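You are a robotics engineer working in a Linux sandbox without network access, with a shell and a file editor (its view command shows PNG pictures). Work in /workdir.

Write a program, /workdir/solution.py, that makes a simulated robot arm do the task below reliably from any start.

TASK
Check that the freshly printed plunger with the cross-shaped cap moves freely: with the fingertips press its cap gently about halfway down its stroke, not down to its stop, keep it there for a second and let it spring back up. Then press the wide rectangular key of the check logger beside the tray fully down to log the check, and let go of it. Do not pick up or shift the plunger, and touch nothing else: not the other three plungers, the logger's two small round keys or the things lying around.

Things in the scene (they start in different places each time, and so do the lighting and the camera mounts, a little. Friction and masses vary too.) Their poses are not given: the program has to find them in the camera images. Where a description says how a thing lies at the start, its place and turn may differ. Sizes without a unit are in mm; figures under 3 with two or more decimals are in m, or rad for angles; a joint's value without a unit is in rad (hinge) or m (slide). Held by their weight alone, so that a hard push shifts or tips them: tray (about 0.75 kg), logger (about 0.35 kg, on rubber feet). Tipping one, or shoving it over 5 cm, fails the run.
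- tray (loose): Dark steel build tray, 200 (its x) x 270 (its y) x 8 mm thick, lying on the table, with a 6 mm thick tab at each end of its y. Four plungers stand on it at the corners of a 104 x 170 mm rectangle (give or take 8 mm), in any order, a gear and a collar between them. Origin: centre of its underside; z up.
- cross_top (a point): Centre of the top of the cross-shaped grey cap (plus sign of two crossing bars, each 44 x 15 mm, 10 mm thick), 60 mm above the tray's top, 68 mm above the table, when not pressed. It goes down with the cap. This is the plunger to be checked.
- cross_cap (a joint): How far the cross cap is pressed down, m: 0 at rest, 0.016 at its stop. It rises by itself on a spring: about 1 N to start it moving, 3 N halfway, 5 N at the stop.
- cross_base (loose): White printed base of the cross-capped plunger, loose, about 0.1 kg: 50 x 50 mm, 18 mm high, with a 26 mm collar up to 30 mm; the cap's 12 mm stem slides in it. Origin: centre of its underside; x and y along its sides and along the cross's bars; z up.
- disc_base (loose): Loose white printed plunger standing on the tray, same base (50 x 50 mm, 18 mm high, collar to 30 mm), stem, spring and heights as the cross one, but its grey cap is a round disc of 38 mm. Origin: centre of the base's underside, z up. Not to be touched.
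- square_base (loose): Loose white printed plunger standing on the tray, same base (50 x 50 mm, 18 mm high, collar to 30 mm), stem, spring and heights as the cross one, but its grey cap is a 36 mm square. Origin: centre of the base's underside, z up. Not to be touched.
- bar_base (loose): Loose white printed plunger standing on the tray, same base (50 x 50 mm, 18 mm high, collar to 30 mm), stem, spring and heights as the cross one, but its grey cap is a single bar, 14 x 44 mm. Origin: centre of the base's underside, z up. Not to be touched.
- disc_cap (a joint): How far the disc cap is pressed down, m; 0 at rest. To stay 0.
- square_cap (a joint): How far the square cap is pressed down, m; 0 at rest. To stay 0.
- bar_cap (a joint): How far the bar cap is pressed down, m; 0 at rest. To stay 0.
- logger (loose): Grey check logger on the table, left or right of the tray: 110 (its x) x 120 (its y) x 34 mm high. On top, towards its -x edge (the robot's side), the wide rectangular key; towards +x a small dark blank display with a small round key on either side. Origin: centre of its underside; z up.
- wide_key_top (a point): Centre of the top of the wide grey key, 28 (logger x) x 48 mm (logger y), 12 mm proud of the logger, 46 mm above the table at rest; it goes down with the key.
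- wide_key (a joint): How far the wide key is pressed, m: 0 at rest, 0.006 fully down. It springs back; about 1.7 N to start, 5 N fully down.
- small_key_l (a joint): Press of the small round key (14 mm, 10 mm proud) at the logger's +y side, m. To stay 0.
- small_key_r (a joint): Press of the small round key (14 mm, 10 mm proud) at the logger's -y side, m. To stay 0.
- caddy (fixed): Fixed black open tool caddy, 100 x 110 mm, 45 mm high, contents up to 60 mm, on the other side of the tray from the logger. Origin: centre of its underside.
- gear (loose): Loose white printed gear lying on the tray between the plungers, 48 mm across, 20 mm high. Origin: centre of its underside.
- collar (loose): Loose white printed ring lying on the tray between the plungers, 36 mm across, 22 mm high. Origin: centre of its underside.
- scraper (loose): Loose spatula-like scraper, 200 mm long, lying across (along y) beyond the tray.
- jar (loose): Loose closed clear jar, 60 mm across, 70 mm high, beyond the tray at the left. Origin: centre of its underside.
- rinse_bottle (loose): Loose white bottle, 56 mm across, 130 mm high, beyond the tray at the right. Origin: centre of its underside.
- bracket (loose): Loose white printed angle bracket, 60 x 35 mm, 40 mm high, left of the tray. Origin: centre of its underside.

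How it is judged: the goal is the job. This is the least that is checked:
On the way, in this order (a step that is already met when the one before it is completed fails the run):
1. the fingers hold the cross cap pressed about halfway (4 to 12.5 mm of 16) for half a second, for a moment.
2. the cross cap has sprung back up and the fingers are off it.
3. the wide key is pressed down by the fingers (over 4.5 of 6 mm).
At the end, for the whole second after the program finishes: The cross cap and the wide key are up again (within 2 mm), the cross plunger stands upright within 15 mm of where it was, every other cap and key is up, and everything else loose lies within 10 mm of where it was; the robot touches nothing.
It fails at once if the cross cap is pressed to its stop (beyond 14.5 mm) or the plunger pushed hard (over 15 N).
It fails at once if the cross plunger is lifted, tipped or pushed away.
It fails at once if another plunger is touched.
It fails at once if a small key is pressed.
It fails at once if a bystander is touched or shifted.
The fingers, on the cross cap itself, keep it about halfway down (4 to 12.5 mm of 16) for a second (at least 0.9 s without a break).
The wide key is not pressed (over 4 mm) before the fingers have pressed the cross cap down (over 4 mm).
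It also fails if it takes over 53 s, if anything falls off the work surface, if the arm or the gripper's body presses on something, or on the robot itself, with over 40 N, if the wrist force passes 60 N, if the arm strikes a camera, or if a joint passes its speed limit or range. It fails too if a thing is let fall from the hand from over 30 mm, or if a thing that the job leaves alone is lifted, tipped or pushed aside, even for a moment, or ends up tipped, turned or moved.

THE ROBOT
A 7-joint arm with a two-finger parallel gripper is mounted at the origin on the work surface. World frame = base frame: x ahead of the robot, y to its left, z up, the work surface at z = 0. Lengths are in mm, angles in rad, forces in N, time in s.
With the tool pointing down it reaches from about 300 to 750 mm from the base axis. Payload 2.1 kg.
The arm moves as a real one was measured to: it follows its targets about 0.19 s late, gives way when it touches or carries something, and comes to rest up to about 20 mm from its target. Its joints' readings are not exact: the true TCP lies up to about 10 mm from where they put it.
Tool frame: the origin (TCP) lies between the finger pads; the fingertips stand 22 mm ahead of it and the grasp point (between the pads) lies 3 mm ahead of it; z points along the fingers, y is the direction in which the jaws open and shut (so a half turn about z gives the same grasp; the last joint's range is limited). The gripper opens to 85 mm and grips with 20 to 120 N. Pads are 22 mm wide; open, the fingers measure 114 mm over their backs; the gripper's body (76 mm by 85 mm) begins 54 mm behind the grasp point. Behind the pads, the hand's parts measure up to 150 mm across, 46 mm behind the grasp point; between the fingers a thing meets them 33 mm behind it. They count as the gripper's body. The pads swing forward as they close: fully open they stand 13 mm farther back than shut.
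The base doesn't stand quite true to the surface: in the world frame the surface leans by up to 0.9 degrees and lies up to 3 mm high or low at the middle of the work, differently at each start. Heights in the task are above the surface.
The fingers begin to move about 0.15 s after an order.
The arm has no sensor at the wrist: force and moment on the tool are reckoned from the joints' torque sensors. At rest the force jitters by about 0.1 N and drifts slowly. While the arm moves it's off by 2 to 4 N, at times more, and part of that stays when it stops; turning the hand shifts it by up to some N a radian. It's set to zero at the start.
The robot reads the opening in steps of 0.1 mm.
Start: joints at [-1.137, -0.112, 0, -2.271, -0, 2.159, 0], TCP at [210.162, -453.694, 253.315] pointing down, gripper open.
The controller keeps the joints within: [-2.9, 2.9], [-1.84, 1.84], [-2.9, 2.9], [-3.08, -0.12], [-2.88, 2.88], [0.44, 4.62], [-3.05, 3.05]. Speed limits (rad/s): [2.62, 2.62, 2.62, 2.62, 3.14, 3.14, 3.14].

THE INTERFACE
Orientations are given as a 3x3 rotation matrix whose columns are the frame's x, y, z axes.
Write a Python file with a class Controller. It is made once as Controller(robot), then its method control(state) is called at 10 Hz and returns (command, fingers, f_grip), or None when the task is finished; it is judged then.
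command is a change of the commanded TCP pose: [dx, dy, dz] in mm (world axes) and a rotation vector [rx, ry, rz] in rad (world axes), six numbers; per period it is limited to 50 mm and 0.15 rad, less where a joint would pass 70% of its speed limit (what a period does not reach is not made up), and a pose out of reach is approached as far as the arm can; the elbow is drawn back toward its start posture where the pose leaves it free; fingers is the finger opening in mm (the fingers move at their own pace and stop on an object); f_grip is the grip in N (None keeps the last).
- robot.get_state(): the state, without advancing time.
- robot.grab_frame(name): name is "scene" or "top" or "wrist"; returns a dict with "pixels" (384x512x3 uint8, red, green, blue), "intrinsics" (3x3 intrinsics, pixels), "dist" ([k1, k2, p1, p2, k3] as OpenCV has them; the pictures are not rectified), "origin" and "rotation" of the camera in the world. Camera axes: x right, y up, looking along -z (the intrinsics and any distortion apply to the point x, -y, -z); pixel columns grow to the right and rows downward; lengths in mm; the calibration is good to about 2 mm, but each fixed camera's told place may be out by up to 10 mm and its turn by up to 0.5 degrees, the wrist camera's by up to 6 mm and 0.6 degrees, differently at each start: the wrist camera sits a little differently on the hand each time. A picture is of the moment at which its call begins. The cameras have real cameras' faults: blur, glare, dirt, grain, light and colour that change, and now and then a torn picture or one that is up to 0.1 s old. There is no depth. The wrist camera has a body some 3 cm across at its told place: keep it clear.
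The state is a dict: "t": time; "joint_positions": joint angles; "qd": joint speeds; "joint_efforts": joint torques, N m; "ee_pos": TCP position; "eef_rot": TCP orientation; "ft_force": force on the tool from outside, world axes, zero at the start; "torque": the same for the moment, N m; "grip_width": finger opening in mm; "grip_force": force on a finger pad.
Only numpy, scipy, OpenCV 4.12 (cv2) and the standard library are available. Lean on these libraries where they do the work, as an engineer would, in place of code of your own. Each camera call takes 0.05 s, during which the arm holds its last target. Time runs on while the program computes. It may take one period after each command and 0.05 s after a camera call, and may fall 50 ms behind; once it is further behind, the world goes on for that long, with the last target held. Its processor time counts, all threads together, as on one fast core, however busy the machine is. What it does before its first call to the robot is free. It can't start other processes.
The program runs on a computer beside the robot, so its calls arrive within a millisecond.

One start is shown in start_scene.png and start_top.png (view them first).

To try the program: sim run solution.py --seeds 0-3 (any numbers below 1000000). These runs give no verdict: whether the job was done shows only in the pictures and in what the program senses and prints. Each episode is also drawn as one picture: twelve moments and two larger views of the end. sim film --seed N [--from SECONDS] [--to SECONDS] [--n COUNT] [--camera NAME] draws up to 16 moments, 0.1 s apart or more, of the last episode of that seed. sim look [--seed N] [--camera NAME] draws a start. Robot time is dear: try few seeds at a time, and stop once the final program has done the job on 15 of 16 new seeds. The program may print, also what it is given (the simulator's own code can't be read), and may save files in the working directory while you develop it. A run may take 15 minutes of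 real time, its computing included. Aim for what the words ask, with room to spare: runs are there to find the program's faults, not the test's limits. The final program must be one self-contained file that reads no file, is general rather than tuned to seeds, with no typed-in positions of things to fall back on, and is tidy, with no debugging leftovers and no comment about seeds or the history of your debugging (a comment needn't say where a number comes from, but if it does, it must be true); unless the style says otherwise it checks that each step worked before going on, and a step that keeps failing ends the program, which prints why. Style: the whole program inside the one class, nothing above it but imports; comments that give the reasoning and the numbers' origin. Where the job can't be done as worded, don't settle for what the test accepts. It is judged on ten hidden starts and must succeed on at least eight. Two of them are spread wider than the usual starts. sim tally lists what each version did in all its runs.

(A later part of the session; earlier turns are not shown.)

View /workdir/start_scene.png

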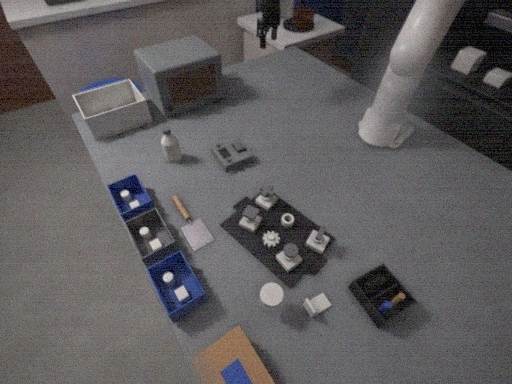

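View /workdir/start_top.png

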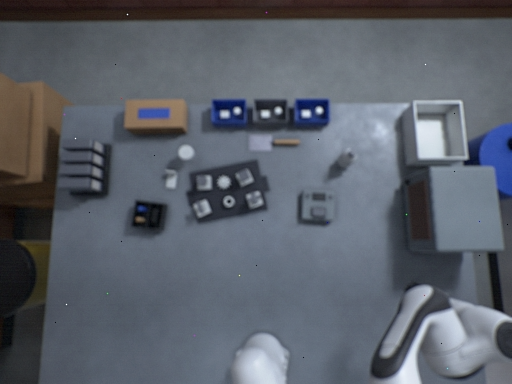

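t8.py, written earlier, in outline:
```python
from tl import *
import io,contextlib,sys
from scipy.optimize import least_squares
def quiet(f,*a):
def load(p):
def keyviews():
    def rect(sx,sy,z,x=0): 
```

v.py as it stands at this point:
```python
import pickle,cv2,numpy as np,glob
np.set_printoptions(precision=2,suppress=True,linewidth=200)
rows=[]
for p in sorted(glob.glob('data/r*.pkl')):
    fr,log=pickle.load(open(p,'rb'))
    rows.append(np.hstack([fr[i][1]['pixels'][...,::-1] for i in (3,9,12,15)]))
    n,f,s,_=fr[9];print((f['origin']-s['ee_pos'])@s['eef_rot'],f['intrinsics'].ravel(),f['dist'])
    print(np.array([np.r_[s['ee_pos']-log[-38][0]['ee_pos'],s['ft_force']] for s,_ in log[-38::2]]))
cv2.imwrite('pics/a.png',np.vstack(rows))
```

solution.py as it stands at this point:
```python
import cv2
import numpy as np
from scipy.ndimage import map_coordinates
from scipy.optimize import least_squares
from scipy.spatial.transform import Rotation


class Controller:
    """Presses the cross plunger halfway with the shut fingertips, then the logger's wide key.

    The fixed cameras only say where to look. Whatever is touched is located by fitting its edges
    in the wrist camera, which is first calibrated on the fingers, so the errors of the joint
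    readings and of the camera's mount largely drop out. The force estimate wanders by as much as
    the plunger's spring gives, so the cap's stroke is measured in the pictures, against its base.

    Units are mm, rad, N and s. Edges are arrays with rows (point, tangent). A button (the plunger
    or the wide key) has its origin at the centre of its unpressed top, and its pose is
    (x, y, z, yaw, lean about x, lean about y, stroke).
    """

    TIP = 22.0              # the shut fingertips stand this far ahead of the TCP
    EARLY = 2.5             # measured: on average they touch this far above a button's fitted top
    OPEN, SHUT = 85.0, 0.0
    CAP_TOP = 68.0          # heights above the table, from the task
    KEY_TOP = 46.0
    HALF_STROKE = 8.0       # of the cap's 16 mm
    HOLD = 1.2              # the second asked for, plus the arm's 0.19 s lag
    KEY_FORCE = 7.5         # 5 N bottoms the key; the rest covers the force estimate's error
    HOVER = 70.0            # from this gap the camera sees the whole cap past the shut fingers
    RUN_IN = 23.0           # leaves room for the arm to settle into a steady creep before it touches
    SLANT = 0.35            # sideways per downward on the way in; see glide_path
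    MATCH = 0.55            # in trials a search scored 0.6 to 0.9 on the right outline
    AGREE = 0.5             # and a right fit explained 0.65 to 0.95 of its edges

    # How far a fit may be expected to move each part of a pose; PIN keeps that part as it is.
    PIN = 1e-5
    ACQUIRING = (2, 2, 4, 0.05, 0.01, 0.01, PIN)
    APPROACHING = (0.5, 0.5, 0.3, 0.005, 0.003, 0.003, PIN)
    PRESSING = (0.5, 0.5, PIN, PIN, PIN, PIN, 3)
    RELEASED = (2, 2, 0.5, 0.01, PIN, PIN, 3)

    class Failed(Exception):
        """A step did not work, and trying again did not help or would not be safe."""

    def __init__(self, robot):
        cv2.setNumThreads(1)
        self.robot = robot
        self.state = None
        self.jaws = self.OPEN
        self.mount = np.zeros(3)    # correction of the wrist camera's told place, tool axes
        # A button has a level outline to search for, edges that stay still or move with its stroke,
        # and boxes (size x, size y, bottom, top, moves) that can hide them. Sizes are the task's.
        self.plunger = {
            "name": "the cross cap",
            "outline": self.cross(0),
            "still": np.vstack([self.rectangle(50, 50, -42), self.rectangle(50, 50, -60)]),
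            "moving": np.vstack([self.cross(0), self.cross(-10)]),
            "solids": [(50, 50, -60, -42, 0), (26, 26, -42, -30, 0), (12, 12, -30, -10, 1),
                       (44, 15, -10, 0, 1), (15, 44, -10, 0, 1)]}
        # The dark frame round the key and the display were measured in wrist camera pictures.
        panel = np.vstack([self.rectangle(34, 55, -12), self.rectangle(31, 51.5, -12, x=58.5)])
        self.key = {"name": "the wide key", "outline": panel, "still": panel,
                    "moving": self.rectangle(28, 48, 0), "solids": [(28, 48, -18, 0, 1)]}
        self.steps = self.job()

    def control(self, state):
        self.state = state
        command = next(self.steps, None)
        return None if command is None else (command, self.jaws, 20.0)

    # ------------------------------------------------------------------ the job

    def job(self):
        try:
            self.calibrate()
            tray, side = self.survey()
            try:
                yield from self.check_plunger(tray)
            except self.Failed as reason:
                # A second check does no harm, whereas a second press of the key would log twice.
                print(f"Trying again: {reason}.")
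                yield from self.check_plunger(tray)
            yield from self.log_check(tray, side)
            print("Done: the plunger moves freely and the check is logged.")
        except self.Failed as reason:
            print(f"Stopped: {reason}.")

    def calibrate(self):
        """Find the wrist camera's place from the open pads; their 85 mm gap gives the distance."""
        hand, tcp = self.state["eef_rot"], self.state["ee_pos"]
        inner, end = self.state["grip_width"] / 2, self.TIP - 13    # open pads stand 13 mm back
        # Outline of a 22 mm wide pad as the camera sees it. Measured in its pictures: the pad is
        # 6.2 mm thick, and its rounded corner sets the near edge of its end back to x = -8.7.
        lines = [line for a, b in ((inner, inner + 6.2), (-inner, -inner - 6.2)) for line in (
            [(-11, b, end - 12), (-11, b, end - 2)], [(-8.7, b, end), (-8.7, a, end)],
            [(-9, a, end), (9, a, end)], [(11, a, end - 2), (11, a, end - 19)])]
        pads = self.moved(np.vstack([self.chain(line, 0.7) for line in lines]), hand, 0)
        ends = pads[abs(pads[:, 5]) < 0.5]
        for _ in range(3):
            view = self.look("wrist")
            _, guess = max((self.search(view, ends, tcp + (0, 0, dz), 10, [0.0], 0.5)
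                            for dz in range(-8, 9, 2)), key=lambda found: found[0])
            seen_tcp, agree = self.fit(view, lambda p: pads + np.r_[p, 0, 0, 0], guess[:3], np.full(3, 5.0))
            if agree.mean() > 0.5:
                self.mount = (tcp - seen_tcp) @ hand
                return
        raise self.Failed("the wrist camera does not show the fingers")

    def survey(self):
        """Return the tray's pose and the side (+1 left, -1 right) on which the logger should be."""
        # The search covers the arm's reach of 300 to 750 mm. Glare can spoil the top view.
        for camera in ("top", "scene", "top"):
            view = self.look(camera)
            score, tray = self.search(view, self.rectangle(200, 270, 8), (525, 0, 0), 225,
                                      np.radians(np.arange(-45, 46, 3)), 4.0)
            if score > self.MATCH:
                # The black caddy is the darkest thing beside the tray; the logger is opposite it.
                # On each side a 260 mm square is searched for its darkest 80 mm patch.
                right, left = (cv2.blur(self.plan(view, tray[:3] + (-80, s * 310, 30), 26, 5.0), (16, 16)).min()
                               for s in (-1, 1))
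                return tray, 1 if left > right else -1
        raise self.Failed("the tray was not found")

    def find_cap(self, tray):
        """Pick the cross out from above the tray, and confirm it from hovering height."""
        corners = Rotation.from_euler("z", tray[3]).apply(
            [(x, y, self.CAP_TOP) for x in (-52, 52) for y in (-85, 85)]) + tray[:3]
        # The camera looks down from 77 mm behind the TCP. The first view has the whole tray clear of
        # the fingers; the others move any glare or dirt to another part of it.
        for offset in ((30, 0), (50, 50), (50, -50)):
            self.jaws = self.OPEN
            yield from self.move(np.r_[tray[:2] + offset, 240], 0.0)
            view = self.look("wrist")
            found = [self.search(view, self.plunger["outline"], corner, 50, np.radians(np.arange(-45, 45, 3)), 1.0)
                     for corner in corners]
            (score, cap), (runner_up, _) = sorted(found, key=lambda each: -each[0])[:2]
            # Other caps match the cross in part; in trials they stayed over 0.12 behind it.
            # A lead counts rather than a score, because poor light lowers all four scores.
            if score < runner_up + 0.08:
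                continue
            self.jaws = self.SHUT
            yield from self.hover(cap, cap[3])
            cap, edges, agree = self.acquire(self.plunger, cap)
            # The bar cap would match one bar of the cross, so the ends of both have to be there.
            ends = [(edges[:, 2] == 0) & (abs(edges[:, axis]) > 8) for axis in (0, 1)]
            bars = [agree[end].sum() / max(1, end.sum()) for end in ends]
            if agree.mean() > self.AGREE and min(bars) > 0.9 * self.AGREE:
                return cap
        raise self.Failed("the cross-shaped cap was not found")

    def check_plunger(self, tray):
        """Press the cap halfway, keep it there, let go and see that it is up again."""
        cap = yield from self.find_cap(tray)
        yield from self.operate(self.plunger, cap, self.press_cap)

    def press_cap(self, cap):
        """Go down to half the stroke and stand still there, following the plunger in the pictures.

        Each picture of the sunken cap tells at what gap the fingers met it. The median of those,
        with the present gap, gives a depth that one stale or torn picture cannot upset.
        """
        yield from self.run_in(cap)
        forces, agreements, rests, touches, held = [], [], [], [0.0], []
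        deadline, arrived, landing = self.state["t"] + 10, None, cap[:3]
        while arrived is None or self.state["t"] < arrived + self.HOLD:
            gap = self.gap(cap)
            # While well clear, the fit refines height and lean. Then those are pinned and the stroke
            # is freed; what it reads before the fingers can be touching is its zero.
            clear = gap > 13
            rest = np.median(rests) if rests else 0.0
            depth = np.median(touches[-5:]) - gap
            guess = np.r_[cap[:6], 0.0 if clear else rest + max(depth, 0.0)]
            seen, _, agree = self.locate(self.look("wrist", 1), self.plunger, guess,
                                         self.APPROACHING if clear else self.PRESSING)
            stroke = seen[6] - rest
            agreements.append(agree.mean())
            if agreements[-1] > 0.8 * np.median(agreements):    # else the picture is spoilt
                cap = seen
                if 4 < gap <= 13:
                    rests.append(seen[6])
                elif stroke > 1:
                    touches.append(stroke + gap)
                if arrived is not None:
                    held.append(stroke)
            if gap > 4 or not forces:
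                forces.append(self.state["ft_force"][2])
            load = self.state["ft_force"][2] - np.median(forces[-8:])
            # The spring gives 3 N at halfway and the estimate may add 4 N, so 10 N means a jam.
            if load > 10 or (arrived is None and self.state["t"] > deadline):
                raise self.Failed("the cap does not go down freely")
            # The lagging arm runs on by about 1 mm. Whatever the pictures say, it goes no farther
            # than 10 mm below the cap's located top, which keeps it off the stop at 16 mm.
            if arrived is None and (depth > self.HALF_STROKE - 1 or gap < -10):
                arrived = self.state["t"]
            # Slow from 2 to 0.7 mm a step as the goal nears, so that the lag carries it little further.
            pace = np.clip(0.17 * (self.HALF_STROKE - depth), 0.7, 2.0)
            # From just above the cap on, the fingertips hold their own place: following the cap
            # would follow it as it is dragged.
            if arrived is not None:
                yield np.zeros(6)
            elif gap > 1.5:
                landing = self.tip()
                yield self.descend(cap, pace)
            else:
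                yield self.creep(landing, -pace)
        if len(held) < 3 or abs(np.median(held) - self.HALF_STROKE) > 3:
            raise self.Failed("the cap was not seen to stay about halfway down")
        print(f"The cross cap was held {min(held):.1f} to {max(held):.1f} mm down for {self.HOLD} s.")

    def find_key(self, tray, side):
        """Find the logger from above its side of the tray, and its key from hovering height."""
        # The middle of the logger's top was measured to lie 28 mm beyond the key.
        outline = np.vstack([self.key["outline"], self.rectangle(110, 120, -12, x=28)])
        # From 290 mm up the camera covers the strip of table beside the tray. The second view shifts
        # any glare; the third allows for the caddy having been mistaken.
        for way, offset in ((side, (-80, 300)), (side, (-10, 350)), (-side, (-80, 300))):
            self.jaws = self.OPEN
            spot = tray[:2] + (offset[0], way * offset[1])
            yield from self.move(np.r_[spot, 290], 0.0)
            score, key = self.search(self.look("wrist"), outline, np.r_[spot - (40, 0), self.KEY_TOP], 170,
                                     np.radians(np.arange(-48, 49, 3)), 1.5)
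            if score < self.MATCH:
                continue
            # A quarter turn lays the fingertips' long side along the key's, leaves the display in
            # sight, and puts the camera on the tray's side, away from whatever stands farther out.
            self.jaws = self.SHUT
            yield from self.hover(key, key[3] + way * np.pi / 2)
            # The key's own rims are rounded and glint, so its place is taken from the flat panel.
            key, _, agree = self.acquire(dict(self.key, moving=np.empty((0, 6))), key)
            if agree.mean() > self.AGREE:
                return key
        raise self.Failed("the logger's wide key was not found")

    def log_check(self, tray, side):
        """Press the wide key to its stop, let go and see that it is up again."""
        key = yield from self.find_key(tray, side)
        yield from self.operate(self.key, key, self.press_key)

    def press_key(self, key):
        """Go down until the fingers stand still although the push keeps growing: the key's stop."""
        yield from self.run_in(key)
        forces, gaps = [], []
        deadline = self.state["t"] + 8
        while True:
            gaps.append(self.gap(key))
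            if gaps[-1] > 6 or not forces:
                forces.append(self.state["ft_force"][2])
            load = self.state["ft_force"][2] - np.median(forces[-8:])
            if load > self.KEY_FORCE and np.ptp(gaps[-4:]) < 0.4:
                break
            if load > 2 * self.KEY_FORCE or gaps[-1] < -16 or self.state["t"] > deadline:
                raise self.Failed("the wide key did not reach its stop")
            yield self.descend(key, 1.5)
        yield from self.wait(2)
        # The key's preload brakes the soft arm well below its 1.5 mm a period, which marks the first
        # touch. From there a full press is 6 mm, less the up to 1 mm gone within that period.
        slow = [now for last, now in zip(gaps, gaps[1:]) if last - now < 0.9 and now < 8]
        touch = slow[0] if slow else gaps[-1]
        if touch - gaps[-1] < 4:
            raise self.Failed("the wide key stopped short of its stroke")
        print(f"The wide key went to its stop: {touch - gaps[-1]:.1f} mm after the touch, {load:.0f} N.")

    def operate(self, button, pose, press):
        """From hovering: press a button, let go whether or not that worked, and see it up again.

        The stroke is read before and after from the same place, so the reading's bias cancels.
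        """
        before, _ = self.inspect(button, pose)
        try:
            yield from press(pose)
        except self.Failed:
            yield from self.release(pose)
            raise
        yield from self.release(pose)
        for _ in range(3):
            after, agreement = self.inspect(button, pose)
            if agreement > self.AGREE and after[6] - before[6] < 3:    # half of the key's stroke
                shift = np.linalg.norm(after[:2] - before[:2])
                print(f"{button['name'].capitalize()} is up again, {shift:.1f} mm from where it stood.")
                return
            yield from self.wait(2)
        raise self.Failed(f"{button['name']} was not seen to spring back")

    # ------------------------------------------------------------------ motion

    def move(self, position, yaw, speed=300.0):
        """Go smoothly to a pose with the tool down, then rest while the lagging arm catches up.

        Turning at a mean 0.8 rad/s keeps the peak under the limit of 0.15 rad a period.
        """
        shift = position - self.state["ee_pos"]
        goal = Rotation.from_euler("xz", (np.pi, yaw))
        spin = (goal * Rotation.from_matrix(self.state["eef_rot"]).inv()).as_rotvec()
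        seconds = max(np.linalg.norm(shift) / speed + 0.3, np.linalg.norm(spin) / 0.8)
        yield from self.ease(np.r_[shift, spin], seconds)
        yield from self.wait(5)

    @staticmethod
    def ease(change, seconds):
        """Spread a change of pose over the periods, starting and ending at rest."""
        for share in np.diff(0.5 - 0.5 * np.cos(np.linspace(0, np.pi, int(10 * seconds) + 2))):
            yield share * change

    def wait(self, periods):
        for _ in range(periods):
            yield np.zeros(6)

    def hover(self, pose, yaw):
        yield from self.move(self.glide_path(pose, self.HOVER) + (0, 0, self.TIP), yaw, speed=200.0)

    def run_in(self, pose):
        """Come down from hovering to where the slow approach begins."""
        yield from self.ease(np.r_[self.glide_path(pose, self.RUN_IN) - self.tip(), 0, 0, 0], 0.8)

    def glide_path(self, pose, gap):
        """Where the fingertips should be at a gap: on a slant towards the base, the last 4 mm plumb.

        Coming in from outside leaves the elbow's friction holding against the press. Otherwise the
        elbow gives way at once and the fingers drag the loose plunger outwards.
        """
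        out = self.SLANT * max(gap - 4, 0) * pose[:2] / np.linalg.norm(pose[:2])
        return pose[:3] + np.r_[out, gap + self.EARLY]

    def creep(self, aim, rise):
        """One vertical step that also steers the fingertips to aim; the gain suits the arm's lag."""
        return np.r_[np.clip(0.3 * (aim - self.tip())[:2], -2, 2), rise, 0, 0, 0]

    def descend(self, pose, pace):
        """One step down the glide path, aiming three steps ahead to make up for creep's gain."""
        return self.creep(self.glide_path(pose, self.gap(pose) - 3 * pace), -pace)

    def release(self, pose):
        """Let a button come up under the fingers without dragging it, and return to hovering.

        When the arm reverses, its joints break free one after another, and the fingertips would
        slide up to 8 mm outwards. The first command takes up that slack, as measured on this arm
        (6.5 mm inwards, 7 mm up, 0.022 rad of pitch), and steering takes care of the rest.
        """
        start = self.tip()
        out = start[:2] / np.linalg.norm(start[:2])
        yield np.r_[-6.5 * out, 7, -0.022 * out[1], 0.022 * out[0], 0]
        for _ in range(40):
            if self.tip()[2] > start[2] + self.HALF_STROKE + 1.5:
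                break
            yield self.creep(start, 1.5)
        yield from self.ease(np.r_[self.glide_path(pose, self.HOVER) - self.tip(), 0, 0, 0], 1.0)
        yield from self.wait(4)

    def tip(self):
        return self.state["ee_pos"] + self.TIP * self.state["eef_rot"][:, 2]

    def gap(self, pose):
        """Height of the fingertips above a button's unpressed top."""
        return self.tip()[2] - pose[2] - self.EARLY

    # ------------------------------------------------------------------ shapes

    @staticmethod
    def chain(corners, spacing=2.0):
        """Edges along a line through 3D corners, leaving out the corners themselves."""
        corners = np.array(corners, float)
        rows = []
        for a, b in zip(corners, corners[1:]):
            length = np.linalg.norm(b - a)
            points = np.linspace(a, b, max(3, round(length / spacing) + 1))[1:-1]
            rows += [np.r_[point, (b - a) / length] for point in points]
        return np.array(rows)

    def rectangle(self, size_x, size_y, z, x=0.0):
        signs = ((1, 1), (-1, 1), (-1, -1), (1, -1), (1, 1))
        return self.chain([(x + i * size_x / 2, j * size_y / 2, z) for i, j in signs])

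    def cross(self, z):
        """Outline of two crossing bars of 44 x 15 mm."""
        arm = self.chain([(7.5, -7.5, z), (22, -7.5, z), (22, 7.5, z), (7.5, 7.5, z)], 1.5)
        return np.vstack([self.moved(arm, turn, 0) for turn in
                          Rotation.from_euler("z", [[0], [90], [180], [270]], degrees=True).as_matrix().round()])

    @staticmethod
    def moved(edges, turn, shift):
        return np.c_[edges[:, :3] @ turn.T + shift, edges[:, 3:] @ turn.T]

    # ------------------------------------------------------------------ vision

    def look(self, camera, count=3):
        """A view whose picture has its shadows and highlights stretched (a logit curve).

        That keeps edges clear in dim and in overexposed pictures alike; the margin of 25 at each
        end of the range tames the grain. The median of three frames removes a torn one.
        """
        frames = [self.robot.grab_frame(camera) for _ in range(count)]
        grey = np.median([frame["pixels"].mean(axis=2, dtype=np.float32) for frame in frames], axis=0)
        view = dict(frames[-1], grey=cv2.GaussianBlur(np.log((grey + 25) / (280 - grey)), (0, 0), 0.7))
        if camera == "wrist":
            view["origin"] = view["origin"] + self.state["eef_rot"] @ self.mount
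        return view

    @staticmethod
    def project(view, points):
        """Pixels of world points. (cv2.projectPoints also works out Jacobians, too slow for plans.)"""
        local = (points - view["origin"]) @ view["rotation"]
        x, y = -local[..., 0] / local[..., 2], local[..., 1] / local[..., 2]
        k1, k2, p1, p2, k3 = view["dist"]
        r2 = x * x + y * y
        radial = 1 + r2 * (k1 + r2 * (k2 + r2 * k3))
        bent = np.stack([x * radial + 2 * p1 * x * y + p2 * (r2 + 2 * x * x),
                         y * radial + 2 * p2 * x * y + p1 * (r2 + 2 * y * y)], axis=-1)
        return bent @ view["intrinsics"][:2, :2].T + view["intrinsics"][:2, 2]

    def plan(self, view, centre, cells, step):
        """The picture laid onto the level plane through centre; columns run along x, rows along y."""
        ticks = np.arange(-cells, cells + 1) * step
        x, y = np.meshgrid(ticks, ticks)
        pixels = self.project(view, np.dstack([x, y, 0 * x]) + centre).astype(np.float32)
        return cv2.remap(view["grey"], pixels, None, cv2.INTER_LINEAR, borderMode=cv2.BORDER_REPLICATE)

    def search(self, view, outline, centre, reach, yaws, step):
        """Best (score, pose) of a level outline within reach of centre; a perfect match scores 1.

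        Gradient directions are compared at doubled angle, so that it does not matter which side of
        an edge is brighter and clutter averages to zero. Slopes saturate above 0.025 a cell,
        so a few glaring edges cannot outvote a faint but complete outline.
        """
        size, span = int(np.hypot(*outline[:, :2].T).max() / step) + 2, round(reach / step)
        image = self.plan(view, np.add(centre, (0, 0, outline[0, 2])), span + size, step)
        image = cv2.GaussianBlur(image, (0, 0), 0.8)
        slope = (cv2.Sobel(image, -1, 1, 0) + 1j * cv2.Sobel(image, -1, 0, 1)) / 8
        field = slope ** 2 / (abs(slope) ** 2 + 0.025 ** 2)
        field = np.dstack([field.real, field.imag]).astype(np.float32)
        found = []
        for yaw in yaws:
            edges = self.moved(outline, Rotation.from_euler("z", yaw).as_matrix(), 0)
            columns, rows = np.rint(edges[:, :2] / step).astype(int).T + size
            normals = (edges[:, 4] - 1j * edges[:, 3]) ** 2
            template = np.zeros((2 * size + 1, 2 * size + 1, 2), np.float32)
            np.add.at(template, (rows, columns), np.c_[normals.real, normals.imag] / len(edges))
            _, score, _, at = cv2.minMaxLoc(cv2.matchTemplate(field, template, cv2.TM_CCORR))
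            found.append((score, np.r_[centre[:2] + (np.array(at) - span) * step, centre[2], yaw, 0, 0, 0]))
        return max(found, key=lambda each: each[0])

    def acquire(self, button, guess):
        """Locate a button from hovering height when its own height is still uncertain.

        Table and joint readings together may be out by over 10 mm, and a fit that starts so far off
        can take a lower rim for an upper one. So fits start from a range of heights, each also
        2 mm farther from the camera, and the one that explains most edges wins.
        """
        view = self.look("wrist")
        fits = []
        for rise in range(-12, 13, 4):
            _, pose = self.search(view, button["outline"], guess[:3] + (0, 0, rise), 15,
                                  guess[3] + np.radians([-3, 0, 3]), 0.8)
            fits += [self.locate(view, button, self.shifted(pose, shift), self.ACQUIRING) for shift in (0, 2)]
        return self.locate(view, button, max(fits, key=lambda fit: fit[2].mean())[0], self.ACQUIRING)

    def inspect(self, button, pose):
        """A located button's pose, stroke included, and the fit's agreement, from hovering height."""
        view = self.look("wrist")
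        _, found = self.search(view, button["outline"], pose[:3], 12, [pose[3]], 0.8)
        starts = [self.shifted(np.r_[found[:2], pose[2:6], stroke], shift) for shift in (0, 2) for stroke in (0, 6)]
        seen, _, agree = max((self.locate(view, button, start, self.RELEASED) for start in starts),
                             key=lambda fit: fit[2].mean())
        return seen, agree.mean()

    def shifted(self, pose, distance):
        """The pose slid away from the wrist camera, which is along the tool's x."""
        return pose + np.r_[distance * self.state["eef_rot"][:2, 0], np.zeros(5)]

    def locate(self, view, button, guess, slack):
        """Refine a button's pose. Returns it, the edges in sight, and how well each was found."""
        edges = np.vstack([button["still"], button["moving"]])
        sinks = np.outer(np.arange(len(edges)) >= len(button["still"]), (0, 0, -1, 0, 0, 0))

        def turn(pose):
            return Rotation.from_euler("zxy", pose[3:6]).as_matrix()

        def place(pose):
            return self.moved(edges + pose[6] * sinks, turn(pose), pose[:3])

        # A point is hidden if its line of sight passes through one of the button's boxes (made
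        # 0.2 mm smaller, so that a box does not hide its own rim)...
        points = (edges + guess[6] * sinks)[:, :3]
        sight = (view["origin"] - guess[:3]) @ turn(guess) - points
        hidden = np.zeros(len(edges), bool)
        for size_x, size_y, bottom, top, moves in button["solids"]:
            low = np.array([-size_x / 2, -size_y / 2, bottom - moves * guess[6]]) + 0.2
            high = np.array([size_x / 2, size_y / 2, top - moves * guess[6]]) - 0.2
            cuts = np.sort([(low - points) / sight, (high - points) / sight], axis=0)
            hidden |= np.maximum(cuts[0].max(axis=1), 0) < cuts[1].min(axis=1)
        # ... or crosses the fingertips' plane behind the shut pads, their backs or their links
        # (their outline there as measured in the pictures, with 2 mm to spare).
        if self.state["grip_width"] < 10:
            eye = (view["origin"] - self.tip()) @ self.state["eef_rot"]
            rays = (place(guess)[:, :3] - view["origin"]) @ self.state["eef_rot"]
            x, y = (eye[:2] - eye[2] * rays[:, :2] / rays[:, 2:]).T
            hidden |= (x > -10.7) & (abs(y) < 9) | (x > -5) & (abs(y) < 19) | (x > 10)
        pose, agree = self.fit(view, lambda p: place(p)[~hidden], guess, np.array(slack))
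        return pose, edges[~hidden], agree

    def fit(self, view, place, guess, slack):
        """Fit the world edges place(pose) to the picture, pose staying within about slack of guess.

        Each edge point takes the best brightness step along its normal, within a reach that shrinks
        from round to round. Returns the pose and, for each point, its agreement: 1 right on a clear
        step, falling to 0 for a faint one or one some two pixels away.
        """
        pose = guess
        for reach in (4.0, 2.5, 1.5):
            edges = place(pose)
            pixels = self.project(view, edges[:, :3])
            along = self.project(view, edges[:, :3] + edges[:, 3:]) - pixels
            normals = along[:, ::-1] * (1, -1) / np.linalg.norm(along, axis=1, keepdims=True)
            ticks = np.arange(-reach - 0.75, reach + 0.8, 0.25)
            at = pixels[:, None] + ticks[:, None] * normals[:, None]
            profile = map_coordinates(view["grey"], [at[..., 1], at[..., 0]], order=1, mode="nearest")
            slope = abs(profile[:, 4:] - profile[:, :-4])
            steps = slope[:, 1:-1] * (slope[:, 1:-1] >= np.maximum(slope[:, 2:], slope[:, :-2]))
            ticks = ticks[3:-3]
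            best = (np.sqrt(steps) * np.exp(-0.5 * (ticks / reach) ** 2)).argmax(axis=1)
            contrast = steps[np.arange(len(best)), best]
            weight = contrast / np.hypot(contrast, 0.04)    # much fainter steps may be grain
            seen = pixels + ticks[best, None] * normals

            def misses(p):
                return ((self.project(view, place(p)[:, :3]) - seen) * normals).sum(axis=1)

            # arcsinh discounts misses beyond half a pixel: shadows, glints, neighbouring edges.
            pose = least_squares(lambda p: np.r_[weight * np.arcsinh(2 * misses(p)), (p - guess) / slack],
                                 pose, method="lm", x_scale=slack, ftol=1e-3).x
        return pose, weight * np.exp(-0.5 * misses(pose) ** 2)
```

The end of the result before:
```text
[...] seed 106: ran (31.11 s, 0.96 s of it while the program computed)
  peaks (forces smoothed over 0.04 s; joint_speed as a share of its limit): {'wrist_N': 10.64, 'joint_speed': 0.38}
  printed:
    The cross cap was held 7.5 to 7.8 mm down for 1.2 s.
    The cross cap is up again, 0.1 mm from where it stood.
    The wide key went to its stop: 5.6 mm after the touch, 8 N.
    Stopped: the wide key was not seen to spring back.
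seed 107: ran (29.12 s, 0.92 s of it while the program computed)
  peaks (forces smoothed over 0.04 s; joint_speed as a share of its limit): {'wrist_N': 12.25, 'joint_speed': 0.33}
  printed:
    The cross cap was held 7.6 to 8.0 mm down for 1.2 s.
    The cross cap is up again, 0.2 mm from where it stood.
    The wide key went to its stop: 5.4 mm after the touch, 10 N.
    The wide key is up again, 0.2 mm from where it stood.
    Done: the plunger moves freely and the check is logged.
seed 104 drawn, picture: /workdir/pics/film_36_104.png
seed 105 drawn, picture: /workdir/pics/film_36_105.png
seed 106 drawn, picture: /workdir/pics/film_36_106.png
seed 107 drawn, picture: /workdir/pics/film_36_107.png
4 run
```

```bash
cd /workdir; rm -f data/r*.pkl; sed 's/^        return seen, agree.mean()/        print("DBG",pose,seen,agree.mean());return seen, agree.mean()/' solution.py | cat - rec.py > dev.py; sim run dev.py --seeds 106; cat > t11.py <<'E'
from t8 import *
ims=[]
for p,c,fr,i,g in keyviews():
    c.robot.q=[f[1] for f in fr[i:i+3]];c.state=fr[i][2]
    if not ims: k,_,a=c.acquire(dict(c.key,moving=np.empty((0,6))),np.r_[g[:2],46,g[3:]])
    c.robot.q=[f[1] for f in fr[i:i+3]];s,a=c.inspect(c.key,k);v=view(c,fr,i);s,e,ag=c.locate(v,c.key,s,c.RELEASED);e=e.copy();e[e[:,2]==0,2]-=s[6]
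    print(c.state['t'],s,a);ims.append(draw(c,v,world(c,e,s),4,ag>.5,(250,330),1.))
cv2.imwrite('pics/a.png',np.hstack(ims[:3]))
E
python3 t11.py
```

View /workdir/pics/a.png

```text
seed 106: ran (31.22 s, 0.92 s of it while the program computed)
  peaks (forces smoothed over 0.04 s; joint_speed as a share of its limit): {'wrist_N': 10.66, 'joint_speed': 0.38}
  printed:
    DBG [655.55  -3.53  71.16  -0.17  -0.01  -0.01  -0.  ] [655.37  -3.57  71.2   -0.17  -0.01  -0.01  -0.38] 0.8311672010261191
    The cross cap was held 7.9 to 8.2 mm down for 1.2 s.
    DBG [655.55  -3.53  71.16  -0.17  -0.01  -0.01  -0.  ] [655.19  -3.58  70.91  -0.17  -0.01  -0.01  -0.81] 0.8178186945106903
    The cross cap is up again, 0.2 mm from where it stood.
    DBG [ 481.94 -327.5    47.43   -0.13    0.02    0.02    0.  ] [ 481.7  -327.33   47.82   -0.14    0.02    0.02   -5.89] 0.9170418173809819
    The wide key went to its stop: 5.6 mm after the touch, 9 N.
    DBG [ 481.94 -327.5    47.43   -0.13    0.02    0.02    0.  ] [ 481.44 -328.06   47.95   -0.13    0.02    0.02    6.18] 0.9080595119478259
    DBG [ 481.94 -327.5    47.43   -0.13    0.02    0.02    0.  ] [ 481.46 -327.93   48.04   -0.13    0.02    0.02    6.08] 0.9105715861393375
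    DBG [ 481.94 -327.5    47.43   -0.13    0.02    0.02    0.  ] [ 481.47 -327.91   48.01   -0.13    0.02    0.02    6.01] 0.9083495771767066
    Stopped: the wide key was not seen to spring back.
    data/r14945.pkl
seed 106 drawn, picture: /workdir/pics/film_37_106.png
1 run
20.425 [ 481.92 -327.05   47.62   -0.14    0.02    0.02    5.48] 0.9170047396609313
20.8167 [ 481.72 -327.27   47.96   -0.14    0.02    0.02   -5.95] 0.9146701329860422
28.8667 [ 481.48 -327.85   47.87   -0.13    0.02    0.02    5.69] 0.9087375839479728
29.2167 [ 481.51 -327.71   47.95   -0.14    0.02    0.02    5.47] 0.9106024626048765
29.5667 [ 481.52 -327.67   47.92   -0.14    0.02    0.02    5.34] 0.9086262341598818
```

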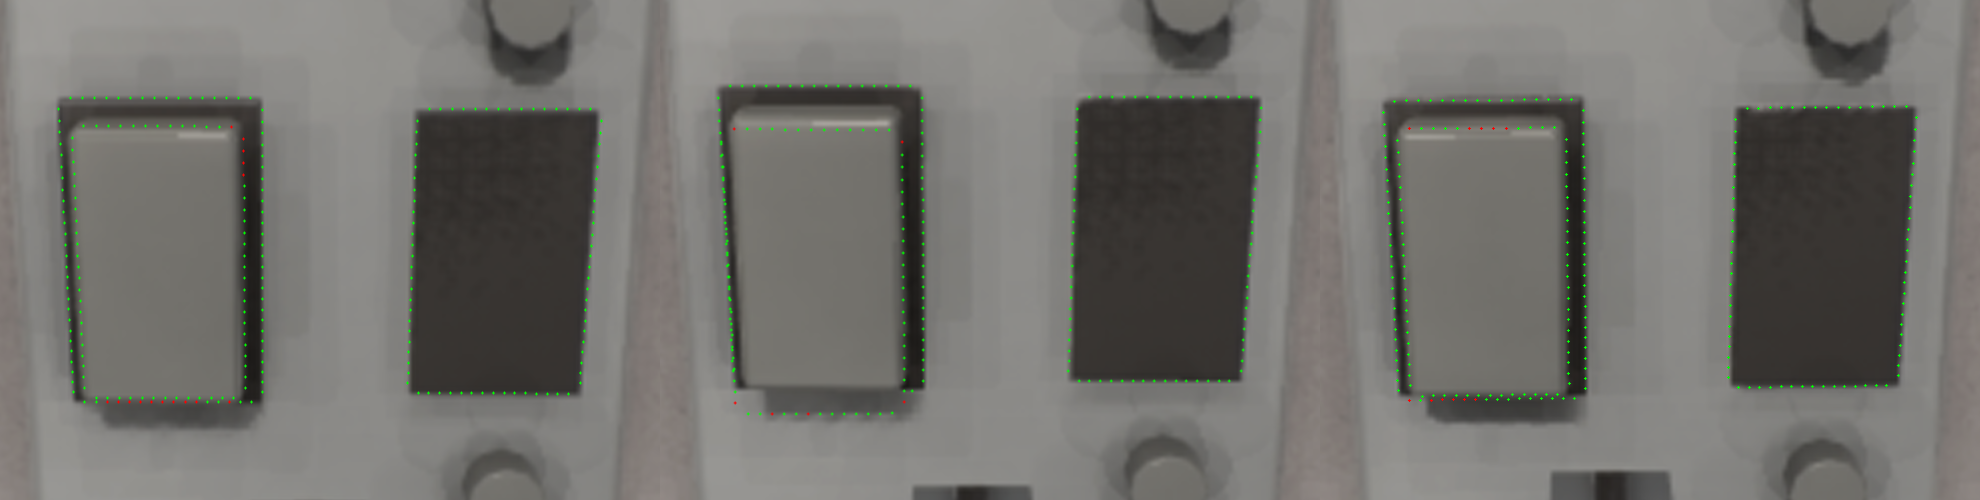

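```bash
cd /workdir; python3 - <<'E'
s=open('solution.py').read()
def sub(a,b,new):
    global s
    i=s.index(a);j=s.index(b,i);s=s[:i]+new+s[j:]
def rep(a,b):
    global s
    assert a in s,a
    s=s.replace(a,b)
sub('        """From hovering: press','        try:','''        """From hovering: press a button, let go whether or not that worked, and see it up again."""
        stood, _, (before, *_) = self.inspect(button, pose)
''')
sub('            after, agreement =','                print(f"{button','''            stands, agreement, after = self.inspect(button, pose)
            # The rim looks as it did before at one of the strokes tried; 3 mm is half of the key's.
            stroke = np.corrcoef(before, after)[0, 1:].argmax()
            if agreement > self.AGREE and stroke < 3:
                shift = np.linalg.norm(stands[:2] - stood[:2])
''')
rep('''        """A located button's pose, stroke included, and the fit's agreement, from hovering height."""''',
'''        """From hovering: a button's pose, the fit's agreement, and the look of its rim.

        The look is the brightness in a 3 mm band along the moving edges, taken as if the button were
        0, 1, ... 8 mm down. Unlike a fitted stroke, comparing looks is not fooled by glints and
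        shadows, which are the same before and after.
        """''')
rep('''        return seen, agree.mean()
''','''        rim = self.moved(button["moving"], Rotation.from_euler("zxy", seen[3:6]).as_matrix(), seen[:3])
        band = np.vstack([rim[:, :3] + d * np.cross(rim[:, 3:], (0, 0, 1)) for d in np.linspace(-1.5, 1.5, 7)])
        pixels = self.project(view, band - np.arange(9)[:, None, None] * (0, 0, 1))
        return seen, agree.mean(), map_coordinates(view["grey"], [pixels[..., 1], pixels[..., 0]], order=1)
''')
rep("stood, _, (before, *_) = self","stood, _, before = self");rep("np.corrcoef(before, after)","np.corrcoef(before[0], after)")
open('solution.py','w').write(s)
E
cat > t12.py <<'E'
from t8 import *
B=None
for p,c,fr,i,g in keyviews():
    c.robot.q=[f[1] for f in fr[i:i+3]];c.state=fr[i][2]
    if B is None: k,_,a=c.acquire(dict(c.key,moving=np.empty((0,6))),np.r_[g[:2],46,g[3:]])
    c.robot.q=[f[1] for f in fr[i:i+3]];s,a,L=c.inspect(c.key,k)
    if B is None: B=L
    print(c.state['t'],np.corrcoef(B[0],L)[0,1:])
E
python3 t12.py
python3 - <<'E'
s=open('solution.py').read()
s=s.replace("            if agreement > self.AGREE and stroke","            print('DBG',np.corrcoef(before[0], after)[0, 1:])\n            if agreement > self.AGREE and stroke")
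s=s.replace("        yield from self.wait(2)\n        # The key's pre","        yield from self.wait(2)\n        print('DBG pressed',np.corrcoef(self.B[0],self.inspect(self.key,key)[2])[0,1:])\n        # The key's pre")
s=s.replace("            yield self.descend(key, 1.5)","            if gaps[-1]<8 and not hasattr(self,'B'):\n                yield from self.wait(5); self.B=self.inspect(self.key,key)[2]\n            yield self.descend(key, 1.5)")
open('dev.py','w').write(s+open('rec.py').read())
E
sim run dev.py --seeds 106
```

```text
20.425 [1.   0.99 0.97 0.93 0.88 0.83 0.79 0.74 0.71]
20.8167 [0.98 0.95 0.92 0.87 0.81 0.76 0.71 0.66 0.62]
28.8667 [0.97 0.96 0.93 0.9  0.86 0.82 0.79 0.75 0.73]
29.2167 [0.98 0.96 0.94 0.9  0.86 0.82 0.78 0.74 0.71]
29.5667 [0.98 0.96 0.93 0.9  0.86 0.82 0.78 0.74 0.71]
seed 106: ran (31.08 s, 1.03 s of it while the program computed)
  peaks (forces smoothed over 0.04 s; joint_speed as a share of its limit): {'wrist_N': 11.12, 'joint_speed': 0.38}
  printed:
    The cross cap was held 7.5 to 7.8 mm down for 1.2 s.
    DBG [0.96 0.95 0.93 0.9  0.87 0.82 0.78 0.73 0.69]
    The cross cap is up again, 0.1 mm from where it stood.
    DBG pressed [0.89 0.91 0.91 0.9  0.91 0.91 0.92 0.91 0.91]
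    The wide key went to its stop: 12.9 mm after the touch, 10 N.
    DBG [0.97 0.96 0.94 0.91 0.88 0.85 0.81 0.78 0.75]
    The wide key is up again, 0.4 mm from where it stood.
    Done: the plunger moves freely and the check is logged.
    data/r14945.pkl
seed 106 drawn, picture: /workdir/pics/film_38_106.png
1 run
```

```bash
cd /workdir; for r in 200-203 204-207; do sim run solution.py --seeds $r; done > f1.txt; grep -vE "drawn|printed|^4 run" f1.txt | sed 's/(forces smoothed.*limit)//'
```

```text
seed 200: ran (29.06 s, 0.91 s of it while the program computed)
  peaks : {'wrist_N': 11.58, 'joint_speed': 0.37}
    The cross cap was held 7.6 to 8.2 mm down for 1.2 s.
    The cross cap is up again, 0.2 mm from where it stood.
    The wide key went to its stop: 5.7 mm after the touch, 10 N.
    The wide key is up again, 0.3 mm from where it stood.
    Done: the plunger moves freely and the check is logged.
seed 201: ran (29.18 s, 0.93 s of it while the program computed)
  peaks : {'wrist_N': 12.88, 'joint_speed': 0.33}
    The cross cap was held 8.0 to 8.2 mm down for 1.2 s.
    The cross cap is up again, 0.8 mm from where it stood.
    The wide key went to its stop: 5.4 mm after the touch, 9 N.
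    The wide key is up again, 0.3 mm from where it stood.
    Done: the plunger moves freely and the check is logged.
seed 202: ran (30.17 s, 0.92 s of it while the program computed)
  peaks : {'wrist_N': 11.32, 'joint_speed': 0.38}
    The cross cap was held 8.0 to 8.3 mm down for 1.2 s.
    The cross cap is up again, 1.3 mm from where it stood.
    The wide key went to its stop: 5.7 mm after the touch, 8 N.
    The wide key is up again, 0.5 mm from where it stood.
    Done: the plunger moves freely and the check is logged.
seed 203: ran (28.94 s, 0.94 s of it while the program computed)
  peaks : {'wrist_N': 13.43, 'joint_speed': 0.35}
    The cross cap was held 7.8 to 8.3 mm down for 1.2 s.
    The cross cap is up again, 0.2 mm from where it stood.
    The wide key went to its stop: 5.4 mm after the touch, 11 N.
    The wide key is up again, 0.2 mm from where it stood.
    Done: the plunger moves freely and the check is logged.
seed 204: ran (29.13 s, 0.93 s of it while the program computed)
  peaks : {'wrist_N': 12.46, 'joint_speed': 0.35}
    The cross cap was held 8.1 to 8.6 mm down for 1.2 s.
    The cross cap is up again, 0.0 mm from where it stood.
    The wide key went to its stop: 6.0 mm after the touch, 9 N.
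    The wide key is up again, 0.2 mm from where it stood.
    Done: the plunger moves freely and the check is logged.
seed 205: ran (30.17 s, 1.12 s of it while the program computed)
  peaks : {'wrist_N': 10.03, 'joint_speed': 0.37}
    The cross cap was held 8.0 to 8.4 mm down for 1.2 s.
    The cross cap is up again, 0.3 mm from where it stood.
    The wide key went to its stop: 5.8 mm after the touch, 8 N.
    The wide key is up again, 0.2 mm from where it stood.
    Done: the plunger moves freely and the check is logged.
seed 206: ran (29.38 s, 0.93 s of it while the program computed)
  peaks : {'wrist_N': 11.61, 'joint_speed': 0.37}
    The cross cap was held 7.8 to 8.4 mm down for 1.2 s.
    The cross cap is up again, 0.3 mm from where it stood.
    The wide key went to its stop: 5.5 mm after the touch, 9 N.
    The wide key is up again, 0.2 mm from where it stood.
    Done: the plunger moves freely and the check is logged.
seed 207: ran (28.72 s, 0.97 s of it while the program computed)
  peaks : {'wrist_N': 10.69, 'joint_speed': 0.36}
    The cross cap was held 7.7 to 8.3 mm down for 1.2 s.
    The cross cap is up again, 0.2 mm from where it stood.
    The wide key went to its stop: 5.6 mm after the touch, 9 N.
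    The wide key is up again, 0.1 mm from where it stood.
    Done: the plunger moves freely and the check is logged.
```

```bash
cd /workdir; for r in 208-211 212-215; do sim run solution.py --seeds $r; done > f2.txt; grep -vE "drawn|printed|^4 run" f2.txt | sed 's/(forces smoothed.*limit)//'; sim tally; sim film --seed 202 --from 7 --to 29 --n 16 --camera wrist; ls pics/*_20[25].png
```

```text
seed 208: ran (29.43 s, 0.98 s of it while the program computed)
  peaks : {'wrist_N': 13.42, 'joint_speed': 0.33}
    The cross cap was held 7.8 to 8.2 mm down for 1.2 s.
    The cross cap is up again, 0.3 mm from where it stood.
    The wide key went to its stop: 5.1 mm after the touch, 11 N.
    The wide key is up again, 0.2 mm from where it stood.
    Done: the plunger moves freely and the check is logged.
seed 209: ran (31.14 s, 1.14 s of it while the program computed)
  peaks : {'wrist_N': 11.37, 'joint_speed': 0.36}
    The cross cap was held 8.4 to 8.7 mm down for 1.2 s.
    The cross cap is up again, 0.2 mm from where it stood.
    The wide key went to its stop: 10.4 mm after the touch, 9 N.
    The wide key is up again, 1.6 mm from where it stood.
    Done: the plunger moves freely and the check is logged.
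seed 210: ran (29.39 s, 0.94 s of it while the program computed)
  peaks : {'wrist_N': 11.9, 'joint_speed': 0.39}
    The cross cap was held 7.5 to 7.9 mm down for 1.2 s.
    The cross cap is up again, 0.9 mm from where it stood.
    The wide key went to its stop: 5.4 mm after the touch, 9 N.
    The wide key is up again, 0.3 mm from where it stood.
    Done: the plunger moves freely and the check is logged.
seed 211: ran (29.4 s, 0.9 s of it while the program computed)
  peaks : {'wrist_N': 10.5, 'joint_speed': 0.36}
    The cross cap was held 7.7 to 8.0 mm down for 1.2 s.
    The cross cap is up again, 0.7 mm from where it stood.
    The wide key went to its stop: 5.7 mm after the touch, 8 N.
    The wide key is up again, 0.1 mm from where it stood.
    Done: the plunger moves freely and the check is logged.
seed 212: ran (29.15 s, 0.95 s of it while the program computed)
  peaks : {'wrist_N': 10.36, 'joint_speed': 0.36}
    The cross cap was held 7.9 to 8.1 mm down for 1.2 s.
    The cross cap is up again, 0.3 mm from where it stood.
    The wide key went to its stop: 5.6 mm after the touch, 8 N.
    The wide key is up again, 0.7 mm from where it stood.
    Done: the plunger moves freely and the check is logged.
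seed 213: ran (28.52 s, 0.92 s of it while the program computed)
  peaks : {'wrist_N': 12.09, 'joint_speed': 0.38}
    The cross cap was held 7.5 to 8.2 mm down for 1.2 s.
    The cross cap is up again, 0.3 mm from where it stood.
    The wide key went to its stop: 5.8 mm after the touch, 10 N.
    The wide key is up again, 0.1 mm from where it stood.
    Done: the plunger moves freely and the check is logged.
seed 214: ran (31.13 s, 0.78 s of it while the program computed)
  peaks : {'wrist_N': 11.2, 'joint_speed': 0.38}
    The cross cap was held 7.7 to 8.0 mm down for 1.2 s.
    The cross cap is up again, 0.3 mm from where it stood.
    The wide key went to its stop: 5.6 mm after the touch, 9 N.
    The wide key is up again, 0.2 mm from where it stood.
    Done: the plunger moves freely and the check is logged.
seed 215: ran (30.47 s, 0.88 s of it while the program computed)
  peaks : {'wrist_N': 10.29, 'joint_speed': 0.34}
    The cross cap was held 7.9 to 8.2 mm down for 1.2 s.
    The cross cap is up again, 0.4 mm from where it stood.
    The wide key went to its stop: 5.6 mm after the touch, 9 N.
    The wide key is up again, 0.4 mm from where it stood.
    Done: the plunger moves freely and the check is logged.
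versions 1-1: 1 runs
version 2, dev.py: 5 runs, on seeds 7-9,11-12; peak wrist force 1 N, highest fall 0 mm, largest shift of a thing to be left alone 0 mm
version 3, dev.py: 2 runs, on seeds 11-12; peak wrist force 16 N, highest fall 0 mm, largest shift of a thing to be left alone 4 mm
version 4, dev.py: 3 runs, on seeds 7-9; peak wrist force 11 N, highest fall 0 mm, largest shift of a thing to be left alone 16 mm
version 5, dev.py: 1 runs, on seeds 7; peak wrist force 3 N, highest fall 0 mm, largest shift of a thing to be left alone 22 mm
version 6, dev.py: 2 runs, on seeds 7,9; peak wrist force 3 N, highest fall 0 mm, largest shift of a thing to be left alone 20 mm
version 7, dev.py: 4 runs, on seeds 7,20-22; peak wrist force 14 N, highest fall 0 mm, largest shift of a thing to be left alone 1 mm
version 8, dev.py: 4 runs, on seeds 7,23-25; peak wrist force 13 N, highest fall 0 mm, largest shift of a thing to be left alone 1 mm
version 9, dev.py: 6 runs, on seeds 23-24,26-29; peak wrist force 14 N, highest fall 0 mm, largest shift of a thing to be left alone 1 mm
version 10, solution.py: 8 runs, on seeds 100-107; peak wrist force 13 N, highest fall 0 mm, largest shift of a thing to be left alone 1 mm
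version 11, dev.py: 1 runs, on seeds 106; peak wrist force 11 N, highest fall 0 mm, largest shift of a thing to be left alone 0 mm
version 12, dev.py: 1 runs, on seeds 106; peak wrist force 11 N, highest fall 0 mm, largest shift of a thing to be left alone 0 mm
version 13, solution.py as it stands: 16 runs, on seeds 200-215; peak wrist force 13 N, highest fall 0 mm, largest shift of a thing to be left alone 2 mm
picture: /workdir/pics/part_2_202.png
pics/film_42_202.png
pics/film_46_205.png
pics/part_2_202.png
```

```bash
cd /workdir; sim film --seed 209 --from 20 --to 30 --n 12 --camera wrist; cp $(ls -t pics/part_*_209.png | head -1) pics/a.png; cp $(ls -t pics/film_*_209.png | head -1) pics/b.png; grep -nE "DBG|seed|open\(" solution.py
```

View /workdir/pics/a.png

View /workdir/pics/b.png

View /workdir/pics/part_2_202.png

```text
picture: /workdir/pics/part_3_209.png
```

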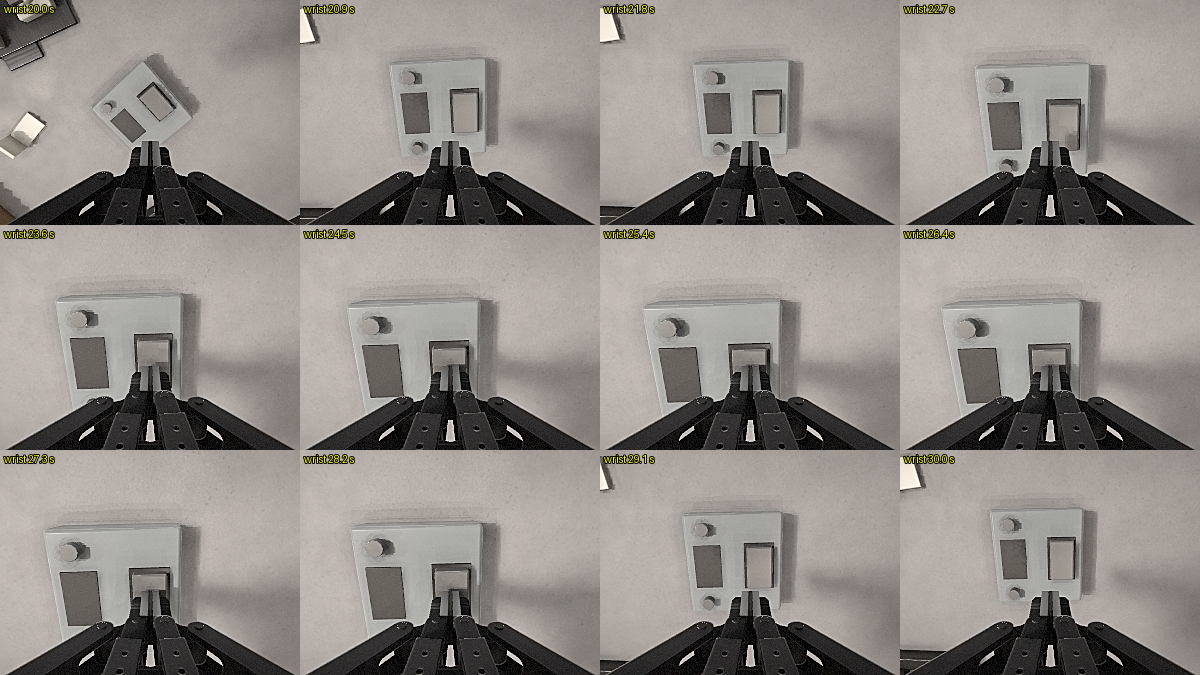

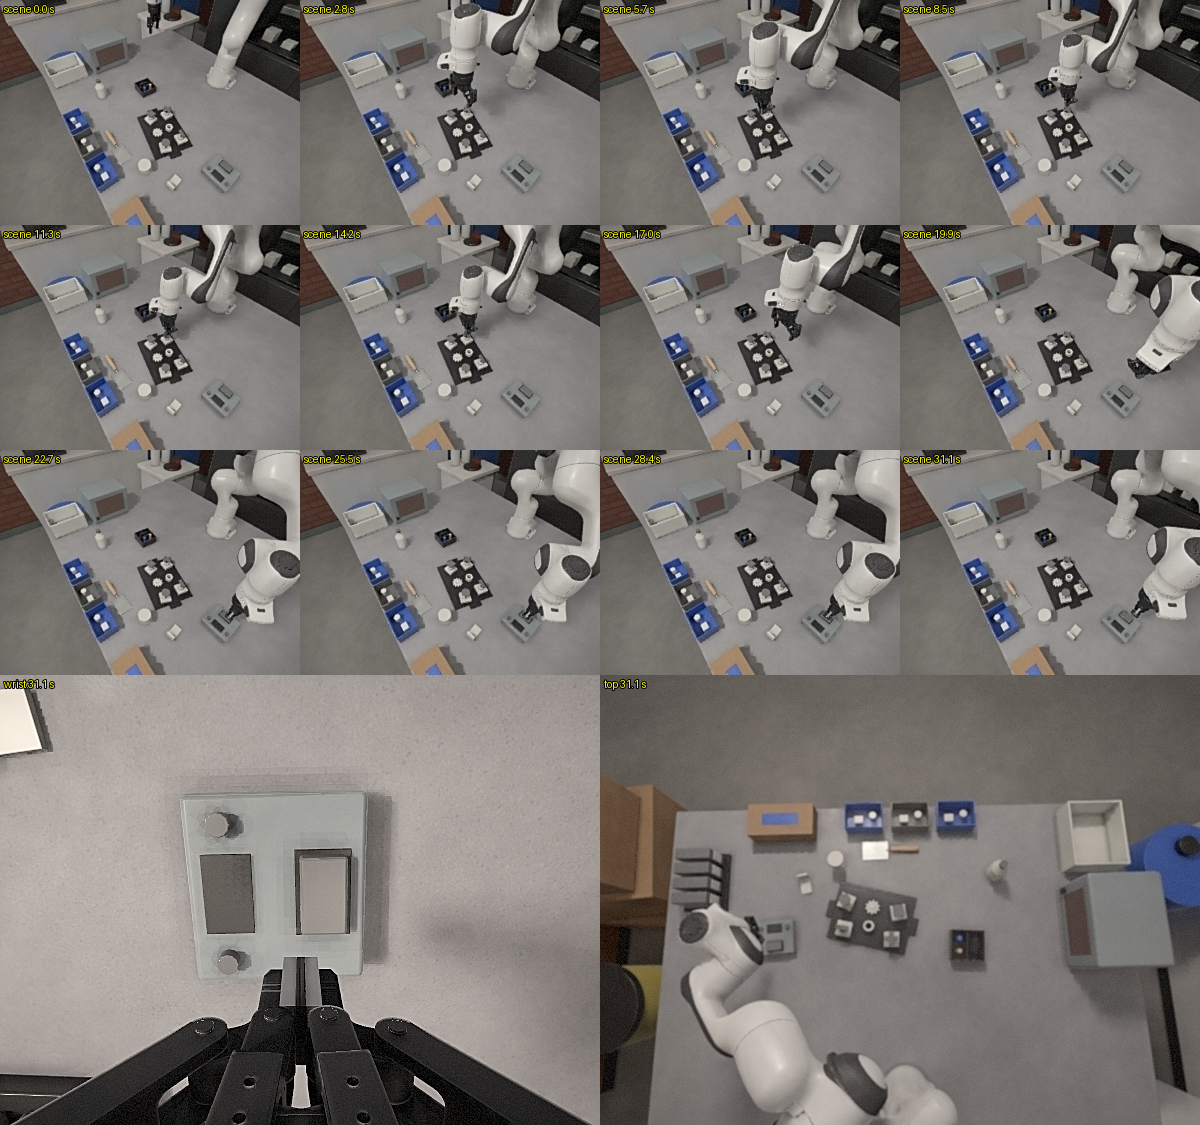

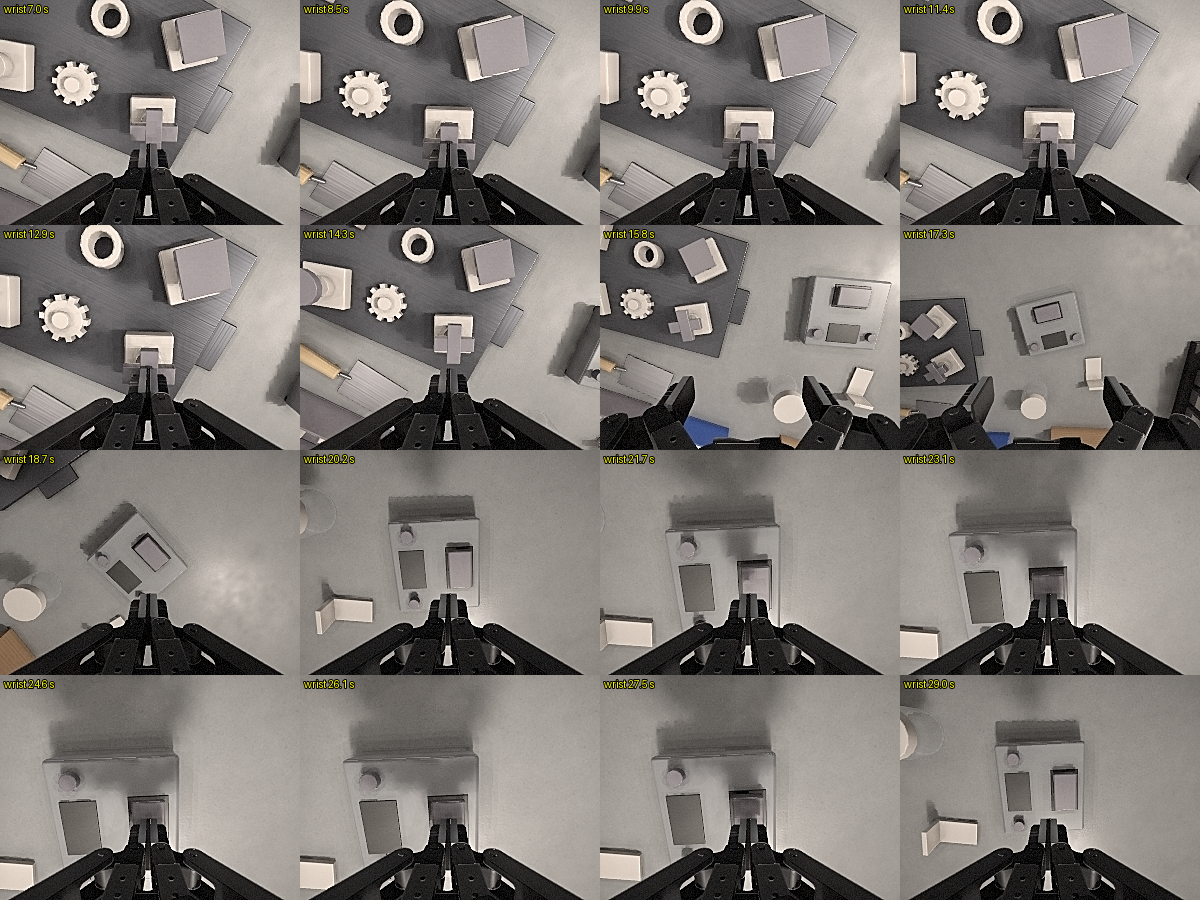

